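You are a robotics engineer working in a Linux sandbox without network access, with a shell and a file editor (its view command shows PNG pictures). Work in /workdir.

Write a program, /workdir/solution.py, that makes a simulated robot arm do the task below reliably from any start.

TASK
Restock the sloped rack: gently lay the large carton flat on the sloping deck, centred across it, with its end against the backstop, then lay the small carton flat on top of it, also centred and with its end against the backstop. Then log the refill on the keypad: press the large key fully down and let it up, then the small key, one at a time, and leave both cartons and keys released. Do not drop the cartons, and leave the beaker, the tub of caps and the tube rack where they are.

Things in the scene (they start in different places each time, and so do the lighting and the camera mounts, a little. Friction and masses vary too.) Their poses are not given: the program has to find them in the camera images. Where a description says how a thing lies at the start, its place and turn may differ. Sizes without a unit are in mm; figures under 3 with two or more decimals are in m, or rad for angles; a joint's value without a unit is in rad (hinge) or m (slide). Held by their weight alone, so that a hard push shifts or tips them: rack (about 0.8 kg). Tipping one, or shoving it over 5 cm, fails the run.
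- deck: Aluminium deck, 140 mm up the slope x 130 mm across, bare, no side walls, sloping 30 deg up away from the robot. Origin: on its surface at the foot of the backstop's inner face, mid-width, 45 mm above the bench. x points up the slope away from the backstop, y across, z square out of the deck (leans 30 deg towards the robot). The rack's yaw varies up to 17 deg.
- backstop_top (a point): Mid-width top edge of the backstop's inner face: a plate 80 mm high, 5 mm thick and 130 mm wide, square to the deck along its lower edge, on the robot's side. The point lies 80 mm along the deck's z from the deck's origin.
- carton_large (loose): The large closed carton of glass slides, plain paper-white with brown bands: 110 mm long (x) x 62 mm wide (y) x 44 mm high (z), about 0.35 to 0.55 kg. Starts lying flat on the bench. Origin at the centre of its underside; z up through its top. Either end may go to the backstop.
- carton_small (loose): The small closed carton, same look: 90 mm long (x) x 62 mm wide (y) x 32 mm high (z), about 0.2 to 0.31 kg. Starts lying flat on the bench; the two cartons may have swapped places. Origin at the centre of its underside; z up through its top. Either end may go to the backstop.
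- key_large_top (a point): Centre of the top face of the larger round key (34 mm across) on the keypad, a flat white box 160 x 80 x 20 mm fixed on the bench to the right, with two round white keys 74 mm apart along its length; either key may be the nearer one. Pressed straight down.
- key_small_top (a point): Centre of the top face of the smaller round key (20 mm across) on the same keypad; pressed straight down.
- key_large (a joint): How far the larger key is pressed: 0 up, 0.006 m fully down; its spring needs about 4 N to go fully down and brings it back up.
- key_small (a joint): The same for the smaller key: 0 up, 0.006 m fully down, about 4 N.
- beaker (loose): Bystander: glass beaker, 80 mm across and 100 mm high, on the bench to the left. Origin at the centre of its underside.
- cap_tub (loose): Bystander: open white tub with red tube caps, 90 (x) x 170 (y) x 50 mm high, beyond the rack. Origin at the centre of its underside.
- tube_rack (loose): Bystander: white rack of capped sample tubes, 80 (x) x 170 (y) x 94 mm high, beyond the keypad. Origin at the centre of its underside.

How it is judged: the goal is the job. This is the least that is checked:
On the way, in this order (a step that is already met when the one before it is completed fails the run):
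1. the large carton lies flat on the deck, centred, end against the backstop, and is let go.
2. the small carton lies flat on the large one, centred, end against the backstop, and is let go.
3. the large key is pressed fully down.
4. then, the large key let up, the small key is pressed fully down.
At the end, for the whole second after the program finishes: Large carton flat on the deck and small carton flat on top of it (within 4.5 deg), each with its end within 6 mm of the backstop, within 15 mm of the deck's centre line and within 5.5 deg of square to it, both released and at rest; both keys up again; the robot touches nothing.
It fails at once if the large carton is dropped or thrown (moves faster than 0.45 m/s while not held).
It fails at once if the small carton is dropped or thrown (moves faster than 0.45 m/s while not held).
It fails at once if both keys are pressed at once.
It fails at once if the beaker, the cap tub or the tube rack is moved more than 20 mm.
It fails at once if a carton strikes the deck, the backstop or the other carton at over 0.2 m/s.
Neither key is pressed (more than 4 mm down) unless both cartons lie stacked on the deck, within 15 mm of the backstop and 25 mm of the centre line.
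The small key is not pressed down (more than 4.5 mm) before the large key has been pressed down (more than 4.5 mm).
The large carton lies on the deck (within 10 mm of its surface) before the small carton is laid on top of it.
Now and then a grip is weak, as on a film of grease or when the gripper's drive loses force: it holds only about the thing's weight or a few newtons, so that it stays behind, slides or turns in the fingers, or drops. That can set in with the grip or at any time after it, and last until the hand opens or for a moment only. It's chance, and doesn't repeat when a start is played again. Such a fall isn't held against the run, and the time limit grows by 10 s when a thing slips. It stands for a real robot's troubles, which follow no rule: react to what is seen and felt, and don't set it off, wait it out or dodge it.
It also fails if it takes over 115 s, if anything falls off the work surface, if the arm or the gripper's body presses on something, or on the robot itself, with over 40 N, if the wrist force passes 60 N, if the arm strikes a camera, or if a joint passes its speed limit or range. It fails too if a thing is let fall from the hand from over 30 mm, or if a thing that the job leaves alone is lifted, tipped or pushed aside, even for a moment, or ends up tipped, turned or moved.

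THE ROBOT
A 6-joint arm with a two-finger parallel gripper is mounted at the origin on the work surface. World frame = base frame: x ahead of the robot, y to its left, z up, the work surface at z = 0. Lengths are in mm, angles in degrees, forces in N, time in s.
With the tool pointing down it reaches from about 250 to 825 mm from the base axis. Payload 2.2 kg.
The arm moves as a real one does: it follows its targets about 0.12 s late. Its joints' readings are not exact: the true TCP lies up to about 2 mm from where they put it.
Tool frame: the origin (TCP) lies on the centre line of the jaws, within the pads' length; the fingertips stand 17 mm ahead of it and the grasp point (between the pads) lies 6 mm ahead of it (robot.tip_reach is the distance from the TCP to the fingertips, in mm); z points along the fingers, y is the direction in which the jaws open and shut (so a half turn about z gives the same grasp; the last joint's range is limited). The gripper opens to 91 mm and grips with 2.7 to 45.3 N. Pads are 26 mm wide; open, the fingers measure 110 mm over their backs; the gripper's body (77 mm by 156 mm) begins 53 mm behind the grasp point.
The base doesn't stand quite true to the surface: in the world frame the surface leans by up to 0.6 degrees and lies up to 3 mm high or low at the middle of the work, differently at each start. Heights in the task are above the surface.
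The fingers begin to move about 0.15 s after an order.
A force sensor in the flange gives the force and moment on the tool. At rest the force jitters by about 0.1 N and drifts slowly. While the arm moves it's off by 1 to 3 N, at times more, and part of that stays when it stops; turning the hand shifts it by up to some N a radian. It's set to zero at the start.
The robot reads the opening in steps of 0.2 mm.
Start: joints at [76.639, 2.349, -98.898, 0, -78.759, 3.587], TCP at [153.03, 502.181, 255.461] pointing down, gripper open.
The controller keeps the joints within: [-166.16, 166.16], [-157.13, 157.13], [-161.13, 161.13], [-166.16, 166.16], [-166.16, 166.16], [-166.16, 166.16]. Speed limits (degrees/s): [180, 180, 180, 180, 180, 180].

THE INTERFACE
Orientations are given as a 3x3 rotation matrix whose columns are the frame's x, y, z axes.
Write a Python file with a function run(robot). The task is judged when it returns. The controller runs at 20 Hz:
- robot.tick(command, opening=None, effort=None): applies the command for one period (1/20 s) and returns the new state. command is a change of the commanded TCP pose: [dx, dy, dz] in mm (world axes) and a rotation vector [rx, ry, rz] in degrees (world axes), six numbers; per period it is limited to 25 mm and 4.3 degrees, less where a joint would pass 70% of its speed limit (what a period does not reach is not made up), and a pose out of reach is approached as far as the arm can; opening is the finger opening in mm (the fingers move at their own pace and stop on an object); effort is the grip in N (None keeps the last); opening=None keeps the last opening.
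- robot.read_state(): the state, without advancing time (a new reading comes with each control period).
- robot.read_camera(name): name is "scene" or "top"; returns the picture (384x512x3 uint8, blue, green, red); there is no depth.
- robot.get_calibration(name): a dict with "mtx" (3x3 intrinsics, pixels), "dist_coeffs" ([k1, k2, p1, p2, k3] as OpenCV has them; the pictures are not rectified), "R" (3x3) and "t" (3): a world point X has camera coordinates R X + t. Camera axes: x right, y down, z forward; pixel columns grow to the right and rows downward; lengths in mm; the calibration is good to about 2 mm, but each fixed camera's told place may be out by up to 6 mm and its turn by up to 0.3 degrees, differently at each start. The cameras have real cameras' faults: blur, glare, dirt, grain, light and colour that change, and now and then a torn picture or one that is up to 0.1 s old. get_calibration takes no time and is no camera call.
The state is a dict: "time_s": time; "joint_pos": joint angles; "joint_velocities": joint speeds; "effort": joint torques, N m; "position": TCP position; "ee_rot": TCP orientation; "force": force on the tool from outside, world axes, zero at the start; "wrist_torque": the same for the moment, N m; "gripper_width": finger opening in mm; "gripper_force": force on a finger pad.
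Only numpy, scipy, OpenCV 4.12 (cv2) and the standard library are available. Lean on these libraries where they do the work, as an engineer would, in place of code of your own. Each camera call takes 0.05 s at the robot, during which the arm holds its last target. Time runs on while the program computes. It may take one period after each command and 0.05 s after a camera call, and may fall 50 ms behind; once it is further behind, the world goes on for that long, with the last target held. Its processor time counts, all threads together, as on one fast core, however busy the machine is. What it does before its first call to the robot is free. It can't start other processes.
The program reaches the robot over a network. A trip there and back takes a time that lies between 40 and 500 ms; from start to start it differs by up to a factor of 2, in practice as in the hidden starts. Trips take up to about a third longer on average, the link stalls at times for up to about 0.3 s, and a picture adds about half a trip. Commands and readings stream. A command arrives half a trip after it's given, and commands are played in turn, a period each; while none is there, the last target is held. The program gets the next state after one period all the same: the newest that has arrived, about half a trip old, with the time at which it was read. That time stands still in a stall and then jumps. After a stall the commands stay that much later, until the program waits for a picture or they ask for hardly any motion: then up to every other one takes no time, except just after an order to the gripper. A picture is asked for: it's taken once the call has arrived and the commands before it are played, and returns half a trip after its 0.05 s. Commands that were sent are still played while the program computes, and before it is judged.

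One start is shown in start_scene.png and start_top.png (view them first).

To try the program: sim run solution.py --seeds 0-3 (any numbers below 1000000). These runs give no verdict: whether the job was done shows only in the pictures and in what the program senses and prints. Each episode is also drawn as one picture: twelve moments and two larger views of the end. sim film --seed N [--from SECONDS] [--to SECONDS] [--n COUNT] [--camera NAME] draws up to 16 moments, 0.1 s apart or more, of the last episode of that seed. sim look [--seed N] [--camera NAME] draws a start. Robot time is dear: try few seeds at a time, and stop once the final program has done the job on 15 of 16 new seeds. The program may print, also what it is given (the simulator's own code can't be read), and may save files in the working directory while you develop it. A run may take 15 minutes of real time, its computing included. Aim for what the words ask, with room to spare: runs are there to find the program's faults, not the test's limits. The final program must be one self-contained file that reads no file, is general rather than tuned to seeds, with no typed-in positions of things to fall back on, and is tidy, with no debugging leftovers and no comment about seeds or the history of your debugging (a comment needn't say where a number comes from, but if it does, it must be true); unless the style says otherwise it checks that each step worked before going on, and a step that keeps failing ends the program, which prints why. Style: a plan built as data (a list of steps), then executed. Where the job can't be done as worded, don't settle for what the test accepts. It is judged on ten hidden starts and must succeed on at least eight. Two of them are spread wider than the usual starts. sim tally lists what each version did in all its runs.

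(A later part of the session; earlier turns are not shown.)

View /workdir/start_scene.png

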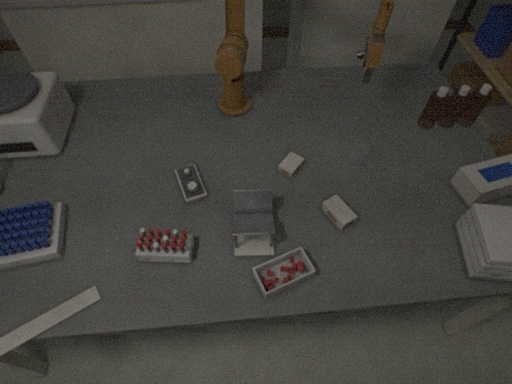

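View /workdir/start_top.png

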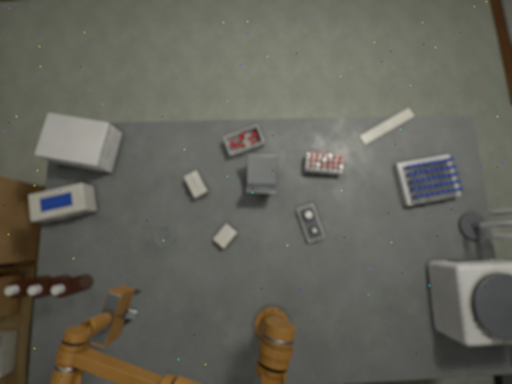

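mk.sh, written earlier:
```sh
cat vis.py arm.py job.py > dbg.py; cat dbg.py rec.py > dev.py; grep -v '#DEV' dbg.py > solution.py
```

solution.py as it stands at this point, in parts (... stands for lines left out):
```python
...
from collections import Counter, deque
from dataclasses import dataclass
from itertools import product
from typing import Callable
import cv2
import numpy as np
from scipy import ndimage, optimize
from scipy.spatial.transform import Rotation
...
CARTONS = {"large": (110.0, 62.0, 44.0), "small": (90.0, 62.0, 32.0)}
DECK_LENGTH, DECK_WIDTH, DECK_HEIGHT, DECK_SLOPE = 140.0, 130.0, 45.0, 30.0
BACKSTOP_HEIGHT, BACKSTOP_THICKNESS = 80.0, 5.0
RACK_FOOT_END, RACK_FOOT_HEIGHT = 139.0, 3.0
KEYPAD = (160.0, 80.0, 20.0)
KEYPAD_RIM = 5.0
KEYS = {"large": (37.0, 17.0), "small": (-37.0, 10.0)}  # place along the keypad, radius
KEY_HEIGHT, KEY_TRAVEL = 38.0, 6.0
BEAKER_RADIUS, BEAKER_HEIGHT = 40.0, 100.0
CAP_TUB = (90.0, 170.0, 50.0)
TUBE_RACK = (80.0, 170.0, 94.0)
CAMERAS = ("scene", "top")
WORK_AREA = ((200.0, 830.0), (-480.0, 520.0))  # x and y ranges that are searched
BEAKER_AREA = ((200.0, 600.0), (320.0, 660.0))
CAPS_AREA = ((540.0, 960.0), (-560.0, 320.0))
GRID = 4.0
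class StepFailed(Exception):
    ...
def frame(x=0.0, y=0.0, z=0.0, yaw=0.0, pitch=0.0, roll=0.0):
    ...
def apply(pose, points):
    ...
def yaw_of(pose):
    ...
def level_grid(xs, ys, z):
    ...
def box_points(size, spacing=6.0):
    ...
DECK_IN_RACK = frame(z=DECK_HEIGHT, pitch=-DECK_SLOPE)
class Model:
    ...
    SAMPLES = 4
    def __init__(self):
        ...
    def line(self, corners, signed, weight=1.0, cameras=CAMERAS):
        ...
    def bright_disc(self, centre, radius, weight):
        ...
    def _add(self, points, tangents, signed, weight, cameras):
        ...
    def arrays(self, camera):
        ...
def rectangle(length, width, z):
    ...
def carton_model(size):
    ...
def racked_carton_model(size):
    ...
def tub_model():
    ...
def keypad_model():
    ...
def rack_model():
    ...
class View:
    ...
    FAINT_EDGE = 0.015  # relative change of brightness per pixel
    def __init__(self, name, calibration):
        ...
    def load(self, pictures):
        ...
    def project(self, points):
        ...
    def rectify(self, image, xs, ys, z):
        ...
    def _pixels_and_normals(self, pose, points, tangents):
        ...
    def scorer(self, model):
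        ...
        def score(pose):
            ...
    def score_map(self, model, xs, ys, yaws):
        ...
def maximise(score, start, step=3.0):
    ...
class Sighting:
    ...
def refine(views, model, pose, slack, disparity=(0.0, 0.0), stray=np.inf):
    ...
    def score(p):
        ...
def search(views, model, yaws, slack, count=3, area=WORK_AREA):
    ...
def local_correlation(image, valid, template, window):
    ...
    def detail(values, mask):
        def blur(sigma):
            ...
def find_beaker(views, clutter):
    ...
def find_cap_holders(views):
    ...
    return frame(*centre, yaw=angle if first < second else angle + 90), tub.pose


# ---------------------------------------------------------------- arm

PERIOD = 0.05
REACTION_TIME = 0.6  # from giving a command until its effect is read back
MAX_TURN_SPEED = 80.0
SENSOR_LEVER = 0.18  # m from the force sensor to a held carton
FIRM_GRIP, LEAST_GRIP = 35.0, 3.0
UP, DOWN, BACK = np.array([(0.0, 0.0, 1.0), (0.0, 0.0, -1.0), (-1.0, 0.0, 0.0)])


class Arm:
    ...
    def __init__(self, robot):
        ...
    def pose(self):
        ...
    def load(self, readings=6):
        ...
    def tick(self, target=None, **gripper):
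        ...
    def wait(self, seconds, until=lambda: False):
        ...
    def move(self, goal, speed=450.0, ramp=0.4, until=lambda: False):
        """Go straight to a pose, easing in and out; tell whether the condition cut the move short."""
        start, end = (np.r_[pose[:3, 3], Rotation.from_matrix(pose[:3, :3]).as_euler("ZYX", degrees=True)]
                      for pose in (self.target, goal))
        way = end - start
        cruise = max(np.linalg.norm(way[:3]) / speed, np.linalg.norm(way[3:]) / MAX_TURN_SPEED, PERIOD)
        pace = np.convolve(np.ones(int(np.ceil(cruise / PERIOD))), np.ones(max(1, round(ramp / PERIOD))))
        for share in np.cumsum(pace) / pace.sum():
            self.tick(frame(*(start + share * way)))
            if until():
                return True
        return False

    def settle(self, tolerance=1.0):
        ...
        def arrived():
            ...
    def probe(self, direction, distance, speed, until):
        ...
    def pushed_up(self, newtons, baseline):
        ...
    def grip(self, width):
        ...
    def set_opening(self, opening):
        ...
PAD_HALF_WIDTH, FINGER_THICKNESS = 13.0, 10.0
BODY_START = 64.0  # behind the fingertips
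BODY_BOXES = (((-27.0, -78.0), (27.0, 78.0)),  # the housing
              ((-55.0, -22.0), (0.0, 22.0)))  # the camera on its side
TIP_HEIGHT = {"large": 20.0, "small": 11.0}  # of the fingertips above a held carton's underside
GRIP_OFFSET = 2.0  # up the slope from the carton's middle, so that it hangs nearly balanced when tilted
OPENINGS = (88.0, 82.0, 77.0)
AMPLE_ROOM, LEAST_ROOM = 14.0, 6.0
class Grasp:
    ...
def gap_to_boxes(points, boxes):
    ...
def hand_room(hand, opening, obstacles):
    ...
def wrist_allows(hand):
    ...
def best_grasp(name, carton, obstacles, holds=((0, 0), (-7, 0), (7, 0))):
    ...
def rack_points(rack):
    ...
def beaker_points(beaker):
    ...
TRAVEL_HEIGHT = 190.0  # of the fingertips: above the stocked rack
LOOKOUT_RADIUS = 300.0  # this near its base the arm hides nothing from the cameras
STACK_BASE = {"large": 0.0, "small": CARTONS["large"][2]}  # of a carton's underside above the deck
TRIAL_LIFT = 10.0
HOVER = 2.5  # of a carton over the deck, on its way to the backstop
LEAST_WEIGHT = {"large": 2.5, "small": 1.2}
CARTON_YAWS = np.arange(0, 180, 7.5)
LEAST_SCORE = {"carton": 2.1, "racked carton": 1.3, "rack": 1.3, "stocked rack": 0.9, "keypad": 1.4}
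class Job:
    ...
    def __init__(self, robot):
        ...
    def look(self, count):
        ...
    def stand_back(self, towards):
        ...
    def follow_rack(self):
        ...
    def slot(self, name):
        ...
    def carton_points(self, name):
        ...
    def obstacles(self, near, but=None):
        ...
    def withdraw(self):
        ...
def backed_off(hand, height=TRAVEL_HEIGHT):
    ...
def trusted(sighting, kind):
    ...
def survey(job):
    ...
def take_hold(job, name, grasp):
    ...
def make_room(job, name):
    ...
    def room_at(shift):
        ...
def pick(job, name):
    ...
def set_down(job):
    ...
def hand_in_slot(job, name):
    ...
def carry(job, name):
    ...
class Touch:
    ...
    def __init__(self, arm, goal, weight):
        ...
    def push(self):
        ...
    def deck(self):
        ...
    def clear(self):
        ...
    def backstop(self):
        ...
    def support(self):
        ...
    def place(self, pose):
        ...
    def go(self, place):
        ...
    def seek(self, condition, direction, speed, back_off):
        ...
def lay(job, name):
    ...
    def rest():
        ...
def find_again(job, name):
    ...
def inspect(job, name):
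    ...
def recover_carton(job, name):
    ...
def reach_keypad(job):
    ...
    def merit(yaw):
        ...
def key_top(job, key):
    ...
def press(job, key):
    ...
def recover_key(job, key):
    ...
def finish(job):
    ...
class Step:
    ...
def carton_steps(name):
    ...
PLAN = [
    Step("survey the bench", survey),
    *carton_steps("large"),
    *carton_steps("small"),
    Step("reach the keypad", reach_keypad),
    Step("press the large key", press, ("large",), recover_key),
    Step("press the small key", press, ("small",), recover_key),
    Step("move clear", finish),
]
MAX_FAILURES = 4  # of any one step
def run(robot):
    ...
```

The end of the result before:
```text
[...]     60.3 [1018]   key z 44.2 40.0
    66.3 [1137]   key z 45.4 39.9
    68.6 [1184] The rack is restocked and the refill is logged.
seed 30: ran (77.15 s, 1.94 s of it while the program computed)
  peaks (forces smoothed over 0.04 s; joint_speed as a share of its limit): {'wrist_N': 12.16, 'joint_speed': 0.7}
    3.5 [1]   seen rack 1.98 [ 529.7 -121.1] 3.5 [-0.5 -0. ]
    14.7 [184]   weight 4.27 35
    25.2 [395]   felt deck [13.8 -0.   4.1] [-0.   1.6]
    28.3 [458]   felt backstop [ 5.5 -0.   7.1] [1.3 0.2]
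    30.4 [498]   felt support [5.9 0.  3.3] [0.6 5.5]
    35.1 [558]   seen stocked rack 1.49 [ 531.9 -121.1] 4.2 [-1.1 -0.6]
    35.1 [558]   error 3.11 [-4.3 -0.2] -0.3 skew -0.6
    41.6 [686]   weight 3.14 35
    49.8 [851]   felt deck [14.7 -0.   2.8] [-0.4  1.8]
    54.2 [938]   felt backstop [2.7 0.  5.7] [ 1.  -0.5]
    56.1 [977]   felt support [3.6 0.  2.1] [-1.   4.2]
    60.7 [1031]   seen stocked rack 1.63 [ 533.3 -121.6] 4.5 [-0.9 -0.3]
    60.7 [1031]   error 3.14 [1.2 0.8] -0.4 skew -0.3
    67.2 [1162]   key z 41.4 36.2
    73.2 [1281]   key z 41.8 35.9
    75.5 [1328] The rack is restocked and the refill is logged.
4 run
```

```bash
cd /workdir; python3 - <<'E'
import pickle,numpy as np,glob
np.set_printoptions(suppress=True,precision=0)
L=pickle.load(open('data/run30.pkl','rb'))['log']
for i in range(0,330,3):
    s=L[i][3]
    if np.abs(s['joint_velocities']).max()>100:print(i,s['joint_velocities'],s['joint_pos'])
cmd=np.cumsum([l[0][:3] for l in L],0)+L[0][3]['position']
for i in(100,180,300,400,1300):print(i,cmd[i]-L[i][3]['position'])
Q=[];V=[]
for f in glob.glob('data/run*.pkl'):
    L=pickle.load(open(f,'rb'))['log'];Q+=[l[3]['joint_pos'] for l in L];V+=[l[3]['joint_velocities'] for l in L]
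print(np.min(Q,0),np.max(Q,0),np.abs(V).max(0))
E
python3 - <<'E'
s=open('/workdir/arm.py').read()
s=s.replace('''        cruise = max(np.linalg.norm(way[:3]) / speed, np.linalg.norm(way[3:]) / MAX_TURN_SPEED, PERIOD)
''','''        path = np.linspace(start, end, 21)
        base = np.degrees(np.arctan2(path[:, 1], path[:, 0]))
        swing = 20 * np.abs(np.diff([base, base - path[:, 3]])).max()  # of the first and the last joint
        cruise = max(np.linalg.norm(way[:3]) / speed, np.linalg.norm(way[3:]) / MAX_TURN_SPEED,
                     swing / MAX_JOINT_SPEED, PERIOD)
''').replace("MAX_TURN_SPEED = 80.0","MAX_TURN_SPEED, MAX_JOINT_SPEED = 80.0, 90.0")
open('/workdir/arm.py','w').write(s)
E
cd /workdir; sh mk.sh; sed -n '/^# -* the job/,$p' solution.py; awk 'length>120' solution.py; grep -n -B3 -A1 '^# ----.*vision\|^def find_beaker' solution.py
```

```text
240 [ -46.  -14.  -15.   28.   39. -114.] [   9.   -6. -118.  -14.  -49.   36.]
243 [ -47.   -3.   -3.   51.   27. -125.] [   2.   -8. -120.   -8.  -44.   17.]
246 [ -42.    1.    0.   59.   14. -119.] [  -4.   -8. -120.   -0.  -41.    0.]
100 [-0. -0. -9.]
180 [2. 1. 2.]
300 [  1. -10.  -1.]
400 [-2. -7.  2.]
1300 [ 3. -8.  9.]
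[ -40.  -42. -138.  -32.  -83. -120.] [ 78.  42. -66.  34. -25. 125.] [ 74.  73.  76.  59.  85. 125.]
# ---------------------------------------------------------------- the job

TRAVEL_HEIGHT = 190.0  # of the fingertips: above the stocked rack
LOOKOUT_RADIUS = 300.0  # this near its base the arm hides nothing from the cameras
STACK_BASE = {"large": 0.0, "small": CARTONS["large"][2]}  # of a carton's underside above the deck
TRIAL_LIFT = 10.0
HOVER = 2.5  # of a carton over the deck, on its way to the backstop
LEAST_WEIGHT = {"large": 2.5, "small": 1.2}
CARTON_YAWS = np.arange(0, 180, 7.5)
LEAST_SCORE = {"carton": 2.1, "racked carton": 1.3, "rack": 1.3, "stocked rack": 0.9, "keypad": 1.4}


class Job:
    """The robot and what it knows of the bench."""

    def __init__(self, robot):
        self.robot = robot
        self.arm = Arm(robot)
        self.views = [View(name, robot.get_calibration(name)) for name in CAMERAS]
        self.rack = self.keypad = None
        self.cartons = {}
        self.bystanders = []
        self.grasp = self.weight = None  # of the carton in the hand
        self.aim = 0.0  # sideways correction over the deck, learnt from where a carton was seen to land
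        self.key_height = None  # as felt

    def look(self, count):
        """Take pictures: count from above, and more with the grainier scene camera."""
        for view, extra in zip(self.views, (2, 0)):
            view.load([self.robot.read_camera(view.name) for _ in range(count + extra)])
        self.arm.tick()
        self.arm.target = self.arm.pose

    def stand_back(self, towards):
        """Clear the cameras' view of the bench, leaning to the side where the next work lies."""
        bearing = np.clip(np.arctan2(towards[1, 3], towards[0, 3]), -0.3, 0.3)
        self.withdraw()
        self.arm.move(frame(yaw=np.degrees(bearing)) @ frame(LOOKOUT_RADIUS, 0, TRAVEL_HEIGHT + 20))

    def follow_rack(self):
        """Touching the rack may have shifted it a little."""
        self.rack = trusted(refine(self.views, rack_model(), self.rack, slack=3, stray=7), "stocked rack")

    def slot(self, name):
        """Where a carton belongs."""
        return self.rack @ DECK_IN_RACK @ frame(CARTONS[name][0] / 2, 0, STACK_BASE[name])

    def carton_points(self, name):
        return apply(self.cartons[name], box_points(CARTONS[name]))

    def obstacles(self, near, but=None):
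        cartons = [self.carton_points(name) for name in CARTONS if name != but]
        points = np.vstack([rack_points(self.rack), *self.bystanders, *cartons])
        return points[np.linalg.norm(points[:, :2] - near[:2, 3], axis=1) < 200]

    def withdraw(self):
        """Back the empty hand out along its fingers, then up to the travel height."""
        if self.arm.target[2, 3] < TRAVEL_HEIGHT:
            self.arm.move(backed_off(self.arm.target), speed=200, ramp=0.5)


def backed_off(hand, height=TRAVEL_HEIGHT):
    """The pose back along the fingers at which the fingertips are at the given height."""
    return hand @ frame(z=(height - hand[2, 3]) / hand[2, 2])


def trusted(sighting, kind):
    if sighting.score < LEAST_SCORE[kind]:
        raise StepFailed(f"the {kind} is not clearly seen")
    return sighting.pose


def survey(job):
    """Find everything on the bench."""
    job.look(count=3)
    pairs = product(*(search(job.views, carton_model(size), CARTON_YAWS, slack=8) for size in CARTONS.values()))
    pair = max(pairs, key=lambda p: (np.linalg.norm((p[0].pose - p[1].pose)[:, 3]) > 55, p[0].score + p[1].score))
    job.cartons = {name: trusted(sighting, "carton") for name, sighting in zip(CARTONS, pair)}
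    # The cameras' calibrations disagree a little: from here on they meet halfway.
    disparity = np.mean([sighting.disparity for sighting in pair], axis=0)
    for view, sign in zip(job.views, (1, -1)):
        view.shift[:2] += sign * disparity
    tube_rack, tub = find_cap_holders(job.views)
    job.rack = trusted(search(job.views, rack_model(), np.arange(-28, 29, 4), slack=3)[0], "rack")
    job.keypad = trusted(search(job.views, keypad_model(), np.arange(0, 360, 6), slack=4)[0], "keypad")
    beakers = find_beaker(job.views, [job.carton_points(name) for name in CARTONS])
    job.bystanders = [apply(tube_rack, box_points(TUBE_RACK)), apply(tub, box_points(CAP_TUB)),
                      *map(beaker_points, beakers)]


def take_hold(job, name, grasp):
    """Come down around the carton and grip it; return the force reading of the empty hand."""
    arm = job.arm
    arm.tick(opening=grasp.opening)
    arm.move(backed_off(grasp.hand))
    arm.move(grasp.hand @ frame(z=45), speed=250, ramp=0.3)
    arm.settle(tolerance=2.5)
    blocked = arm.pushed_up(8.0, arm.load())
    if arm.move(grasp.hand, speed=60 if grasp.room > AMPLE_ROOM else 20, ramp=0.3, until=blocked) \
            or arm.wait(REACTION_TIME + 0.2, until=blocked):
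        arm.move(arm.pose @ frame(z=5), ramp=0)
        raise StepFailed("the hand met something on its way down")
    empty = arm.load()
    arm.grip(CARTONS[name][1])
    return empty


def make_room(job, name):
    """If something crowds the carton, take it by one end and shift it to where its middle can be gripped."""
    carton, (length, width, height) = job.cartons[name], CARTONS[name]
    obstacles = job.obstacles(carton, but=name)
    on_rack = carton[2, 3] > DECK_HEIGHT
    if on_rack or best_grasp(name, carton, obstacles).room >= LEAST_ROOM:
        return
    holds = [(side * (length / 2 - inset), side * lean)
             for side, inset, lean in product((-1, 1), (15, 30), (0, 15, 30))]
    grasp = best_grasp(name, carton, obstacles, holds)
    outline = [((-length / 2, -width / 2, 0), (length / 2, width / 2, height + 5))]

    def room_at(shift):
        return min(hand_room(shift @ grasp.hand, grasp.opening, obstacles),
                   gap_to_boxes(apply(np.linalg.inv(shift @ carton), obstacles), outline))

    needed = min(room_at(frame()), AMPLE_ROOM) - 1
    for distance, angle in product((30, 50, 80), np.radians(np.arange(0, 360, 30))):
        path = [frame(d * np.cos(angle), d * np.sin(angle)) for d in np.arange(10, distance + 1, 10)]
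        if needed > 0 and all(room_at(shift) > needed for shift in path) \
                and best_grasp(name, path[-1] @ carton, obstacles).room > AMPLE_ROOM:
            break
    else:
        raise StepFailed("there is no room for the hand around the carton")
    job.grasp = grasp
    take_hold(job, name, grasp)
    for shift in (frame(z=5), frame(z=5) @ path[-1], path[-1]):
        job.arm.move(shift @ grasp.hand, speed=50, ramp=0.3)
    job.arm.wait(0.3)
    job.arm.set_opening(grasp.opening)
    find_again(job, name)


def pick(job, name):
    """Grip the carton by its middle, lift it a little and feel its weight."""
    arm, carton = job.arm, job.cartons[name]
    grasp = job.grasp = best_grasp(name, carton, job.obstacles(carton, but=name))
    if grasp.room < 1:
        raise StepFailed("there is no room for the hand around the carton")
    empty = take_hold(job, name, grasp)
    for attempt in range(2):
        if attempt:
            print(f"The {name} carton is not held firmly: gripping it afresh.")
            set_down(job)
            arm.wait(0.3)
            empty = arm.load()
            arm.grip(CARTONS[name][1])
        arm.move(frame(z=TRIAL_LIFT) @ grasp.hand, speed=40, ramp=0.2)
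        arm.wait(1.5, until=lambda: (arm.pose - grasp.hand)[2, 3] > TRIAL_LIFT / 2)
        arm.wait(0.3)
        job.weight = (empty - arm.load())[2] / carton[2, 2]
        if arm.state["gripper_force"] > 0.8 * FIRM_GRIP and job.weight > LEAST_WEIGHT[name]:
            return
    raise StepFailed("the carton does not come up with the hand")


def set_down(job):
    """Lower the carton from its trial lift and let go, with a grip that yields if it has slid down."""
    job.arm.tick(effort=2 * LEAST_GRIP)
    job.arm.move(job.grasp.hand, speed=25, ramp=0.2)
    job.arm.wait(0.2)
    job.arm.set_opening(job.grasp.opening)


def hand_in_slot(job, name):
    return job.slot(name) @ frame(job.grasp.offset, job.aim, TIP_HEIGHT[name])


def carry(job, name):
    """Bring the carton over its slot, parallel to the deck. The arm notices if it is lost on the way."""
    arm, goal = job.arm, hand_in_slot(job, name)
    above = goal @ frame(38, 0, 70)
    arm.move(frame(z=above[2, 3] - arm.target[2, 3]) @ arm.target, speed=200)
    arm.move(above, speed=300)
    arm.move(goal @ frame(31, 0, 35), speed=100, ramp=0.3)
    arm.settle(tolerance=1.5)
    arm.wait(0.3)


class Touch:
    """Feels the rack through the held carton, with the hand kept square to its goal pose."""

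    def __init__(self, arm, goal, weight):
        self.arm, self.goal, self.weight = arm, goal, weight
        self.free = arm.load()
        self.landed = None  # the place where the carton last met the deck

    def push(self):
        """The push on the carton up the slope (the moment tells it best) and out of the deck."""
        change = self.arm.load(2) - self.free
        return -change[4] / SENSOR_LEVER, change[2]

    def deck(self):
        return self.push()[1] > 1.4

    def clear(self):
        return self.push()[1] < 1.0

    def backstop(self):
        along, normal = self.push()
        return along > 0.8 + 0.6 * max(normal, 0)  # more than rubbing on the deck accounts for

    def support(self):
        """The deck bears the carton: firmly or, where the fingers just slide on down it, its weight at least."""
        along, normal = self.push()
        firm = self.weight + 0.5 + 0.7 * max(along, 0)  # more than rubbing on the backstop accounts for
        depth = (self.landed - self.place(self.arm.pose))[2]
        return normal > np.interp(depth, (1.5, 3, 6), (firm, 0.87 * self.weight + 0.5, 0.75 * self.weight))

    def place(self, pose):
        """How far a hand pose lies from the goal, up the slope and out of the deck."""
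        return (np.linalg.inv(self.goal) @ pose)[:3, 3] * (1, 0, 1)

    def go(self, place):
        self.arm.move(self.goal @ frame(*place), speed=100, ramp=0)

    def seek(self, condition, direction, speed, back_off):
        """Creep until the condition holds and lasts, and back off from there; return the place of the touch."""
        for _ in range(5):
            pose = self.arm.probe(direction, 18 - self.place(self.arm.target) @ direction, speed, condition)
            if pose is None:
                break
            place = self.place(pose)
            target = self.place(self.arm.target)
            self.go(target + ((place - target) @ direction - back_off) * direction)
            # The readings still to come are from beyond the touch, so a real one persists in them.
            self.arm.wait(0.1)
            if self.arm.wait(0.2, until=condition):
                return place
        if self.push()[1] > 0.6 * self.weight:  # it lies on the deck and the fingers slide on it
            return self.place(self.arm.pose)
        raise StepFailed(f"no {condition.__name__} was felt")


def lay(job, name):
    """Feel for the deck and then the backstop, and let go once the carton rests against both.

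    A few newtons slide the rack, so each touch is slow and is taken back at once.
    """
    arm, goal = job.arm, hand_in_slot(job, name)
    touch = Touch(arm, goal, job.weight)
    light_grip, slack_grip = 2 * job.weight + 2, max(0.8 * job.weight, LEAST_GRIP)

    def rest():
        """With the grip slack, a carton that has turned in the fingers comes flat as it is lowered."""
        arm.tick(effort=slack_grip)
        arm.wait(REACTION_TIME, until=lambda: arm.state["gripper_force"] < slack_grip + 1)
        return touch.seek(touch.support, DOWN, speed=3.0, back_off=-0.5)

    arm.tick(effort=light_grip)
    if arm.move(goal @ frame(16, 0, 9), speed=18, ramp=0.3, until=arm.pushed_up(1.8, touch.free)):
        print(f"The {name} carton touched early: it has shifted in the fingers.")
        touch.go(touch.place(arm.pose))
        arm.wait(REACTION_TIME + 0.2)
        touch.landed = touch.seek(touch.deck, DOWN, speed=4.0, back_off=-0.5)
        touch.landed = rest()
    else:
        touch.landed = touch.seek(touch.deck, DOWN, speed=4.0, back_off=HOVER)
    for _ in range(3):
        arm.tick(effort=light_grip)
        touch.go(touch.landed + HOVER * UP)
        lifted = arm.wait(1.2, until=touch.clear) or arm.probe(UP, 3, 4.0, touch.clear) is not None
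        met = touch.seek(touch.backstop, BACK, speed=4.0, back_off=0.0)
        if not lifted and touch.deck():
            break
        arm.move(goal @ frame(met[0], 0, touch.landed[2] - 0.7), speed=4, ramp=0)
        rested = rest()
        sunk = touch.landed[2] - rested[2]
        if sunk < (3 if touch.push()[1] > job.weight + 1.5 else 6):
            break
        touch.landed = rested - 3 * BACK  # it has only now come flat, which may have drawn it off the backstop
    arm.set_opening(OPENINGS[0])
    job.cartons[name] = job.slot(name)


def find_again(job, name):
    """Look where the carton lies now, on the bench or on the rack."""
    job.stand_back(towards=job.rack)
    job.look(count=2)
    job.follow_rack()
    size = CARTONS[name]
    for sighting in search(job.views, carton_model(size), CARTON_YAWS, slack=3, count=5):
        others = job.obstacles(sighting.pose, but=name)
        gap = np.linalg.norm(others[:, :2] - sighting.pose[:2, 3], axis=1).min(initial=np.inf)
        if sighting.score > LEAST_SCORE["carton"] and gap > 20:
            job.cartons[name] = trusted(sighting, "carton")
            return
    model, slot = racked_carton_model(size), job.slot(name)
    scorers = [view.scorer(model) for view in job.views]
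    poses = (slot @ frame(x, y, yaw=yaw)
             for x, y, yaw in product(range(0, 37, 6), range(-36, 37, 6), range(-30, 31, 10)))
    start = max(poses, key=lambda pose: sum(score(pose) for score in scorers))
    job.cartons[name] = trusted(refine(job.views, model, start, slack=2), "racked carton")


def inspect(job, name):
    """See that the carton lies where it was let go, and that the rack has not turned away under it."""
    job.stand_back(towards=job.cartons["small"] if name == "large" else job.keypad)
    for count in (1, 2):
        job.look(count)
        job.follow_rack()
        slot = job.slot(name)
        seen = refine(job.views, racked_carton_model(CARTONS[name]), slot, slack=2)
        error = np.linalg.inv(slot) @ seen.pose
        # Touch has told the gap to the backstop, and the hand the heading, better than the pictures can:
        # for those two they only catch gross faults.
        skew = yaw_of(np.linalg.inv(slot) @ job.cartons[name])
        laid = seen.score > LEAST_SCORE["racked carton"] and error[0, 3] < 16 and abs(yaw_of(error)) < 9
        good = laid and abs(error[1, 3]) < 11 and abs(skew) < 4
        if good:
            break
    if laid:
        job.aim -= np.clip(0.7 * error[1, 3], -8, 8)
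    if not good:
        raise StepFailed("the carton is not squarely in its place")


def recover_carton(job, name):
    """Put the carton back if it is still held, and find it again."""
    arm = job.arm
    if arm.held_width:
        above = frame(z=TRIAL_LIFT) @ job.grasp.hand
        if np.linalg.norm((arm.target - above)[:2, 3]) > 10:
            arm.tick(effort=FIRM_GRIP)
            for pose in (arm.target, above):
                arm.move(frame(z=TRAVEL_HEIGHT + 20 - pose[2, 3]) @ pose, speed=200)
            arm.move(frame(z=40) @ above, speed=150)
            arm.tick(effort=2 * LEAST_GRIP)
            arm.move(above, speed=30)
        set_down(job)
    elif arm.state["gripper_width"] < OPENINGS[-1] - 4:
        arm.set_opening(OPENINGS[-1])
    find_again(job, name)


def reach_keypad(job):
    """Bring the shut fingers over the large key, turned so that the hand has room at both keys."""
    arm, obstacles = job.arm, job.obstacles(job.keypad)

    def merit(yaw):
        hands = [frame(*key_top(job, key), yaw=yaw) for key in KEYS]
        room = min(hand_room(hand @ frame(z=-10), 0, obstacles) for hand in hands)
        return all(map(wrist_allows, hands)), min(room, 25) - 0.02 * abs(yaw - yaw_of(arm.target))

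    hand = frame(*key_top(job, "large"), yaw=max(range(-150, 121, 15), key=merit))
    arm.tick(opening=0.0, effort=FIRM_GRIP)
    arm.move(backed_off(hand))
    arm.set_opening(0.0)


def key_top(job, key):
    return apply(job.keypad, (KEYS[key][0], 0, KEY_HEIGHT))


def press(job, key):
    """Press a key with the shut fingertips until it bottoms out, then let it up."""
    arm = job.arm
    x, y, z = key_top(job, key)
    hover = frame(x, y, z + 16 if job.key_height is None else job.key_height + 9, yaw_of(arm.target))
    arm.move(hover, speed=250, ramp=0.5)
    arm.settle()
    arm.wait(0.3)
    free = arm.load()
    touched = arm.probe(DOWN, arm.target[2, 3] - (z - 10), 7.0, arm.pushed_up(1.3, free))
    if touched is None:
        raise StepFailed("no key was felt")
    bottomed = arm.probe(DOWN, arm.target[2, 3] - (z - 10 - KEY_TRAVEL), 2.5, arm.pushed_up(7.0, free))
    if bottomed is None:
        raise StepFailed("the key was not felt to bottom out")
    if touched[2, 3] - bottomed[2, 3] < 2.5:
        raise StepFailed("the fingers met something that does not give like a key")
    job.key_height = bottomed[2, 3] + KEY_TRAVEL
    arm.move(frame(x, y, job.key_height + 16, yaw_of(hover)), speed=50, ramp=0.2)
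    if not arm.wait(2.0, until=lambda: arm.pose[2, 3] > job.key_height + 3):
        raise StepFailed("the key was not let up")


def recover_key(job, key):
    """Look at the keypad again and come back over the key."""
    yaw = yaw_of(job.arm.target)
    job.stand_back(towards=job.rack)
    job.look(count=2)
    job.keypad = trusted(refine(job.views, keypad_model(), job.keypad, slack=4), "keypad")
    job.arm.move(backed_off(frame(*key_top(job, key), yaw=yaw)))


def finish(job):
    job.withdraw()
    job.arm.settle(tolerance=3)


# ---------------------------------------------------------------- the plan

@dataclass(frozen=True)
class Step:
    """An action that raises StepFailed if it did not work; the plan then recovers and goes back to a step."""
    name: str
    action: Callable
    args: tuple = ()
    recover: Callable = None
    back_to: str = None  # the step itself unless given


def carton_steps(name):
    titles = {make_room: "make room for", pick: "pick", carry: "carry", lay: "lay", inspect: "inspect"}
    return [Step(f"{title} the {name} carton", action, (name,), recover_carton, f"make room for the {name} carton")
            for action, title in titles.items()]


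PLAN = [
    Step("survey the bench", survey),
    *carton_steps("large"),
    *carton_steps("small"),
    Step("reach the keypad", reach_keypad),
    Step("press the large key", press, ("large",), recover_key),
    Step("press the small key", press, ("small",), recover_key),
    Step("move clear", finish),
]
MAX_FAILURES = 4  # of any one step


def run(robot):
    job = Job(robot)
    names = [step.name for step in PLAN]
    failures = Counter()
    index, recovering = 0, False
    while index < len(PLAN):
        step = PLAN[index]
        try:
            if recovering:
                step.recover(job, *step.args)
                index, recovering = names.index(step.back_to or step.name), False
            else:
                step.action(job, *step.args)
                index += 1
        except StepFailed as reason:
            print(f"Could not {step.name}: {reason}.")
            failures[step.name] += 1
            if failures[step.name] == MAX_FAILURES:
                print(f"Stopping: that step has failed {MAX_FAILURES} times.")
                return
            recovering = step.recover is not None
    print("The rack is restocked and the refill is logged.")
166-    return model
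167-
168-
169:# ---------------------------------------------------------------- vision
170-
--
309-    return cv2.filter2D(image, -1, template) / np.sqrt(energy * (template ** 2).sum())
310-
311-
312:def find_beaker(views, clutter):
313-    """The likely poses of the beaker, which shows only faintly: by its tint, dark wall or pale mouth.
```

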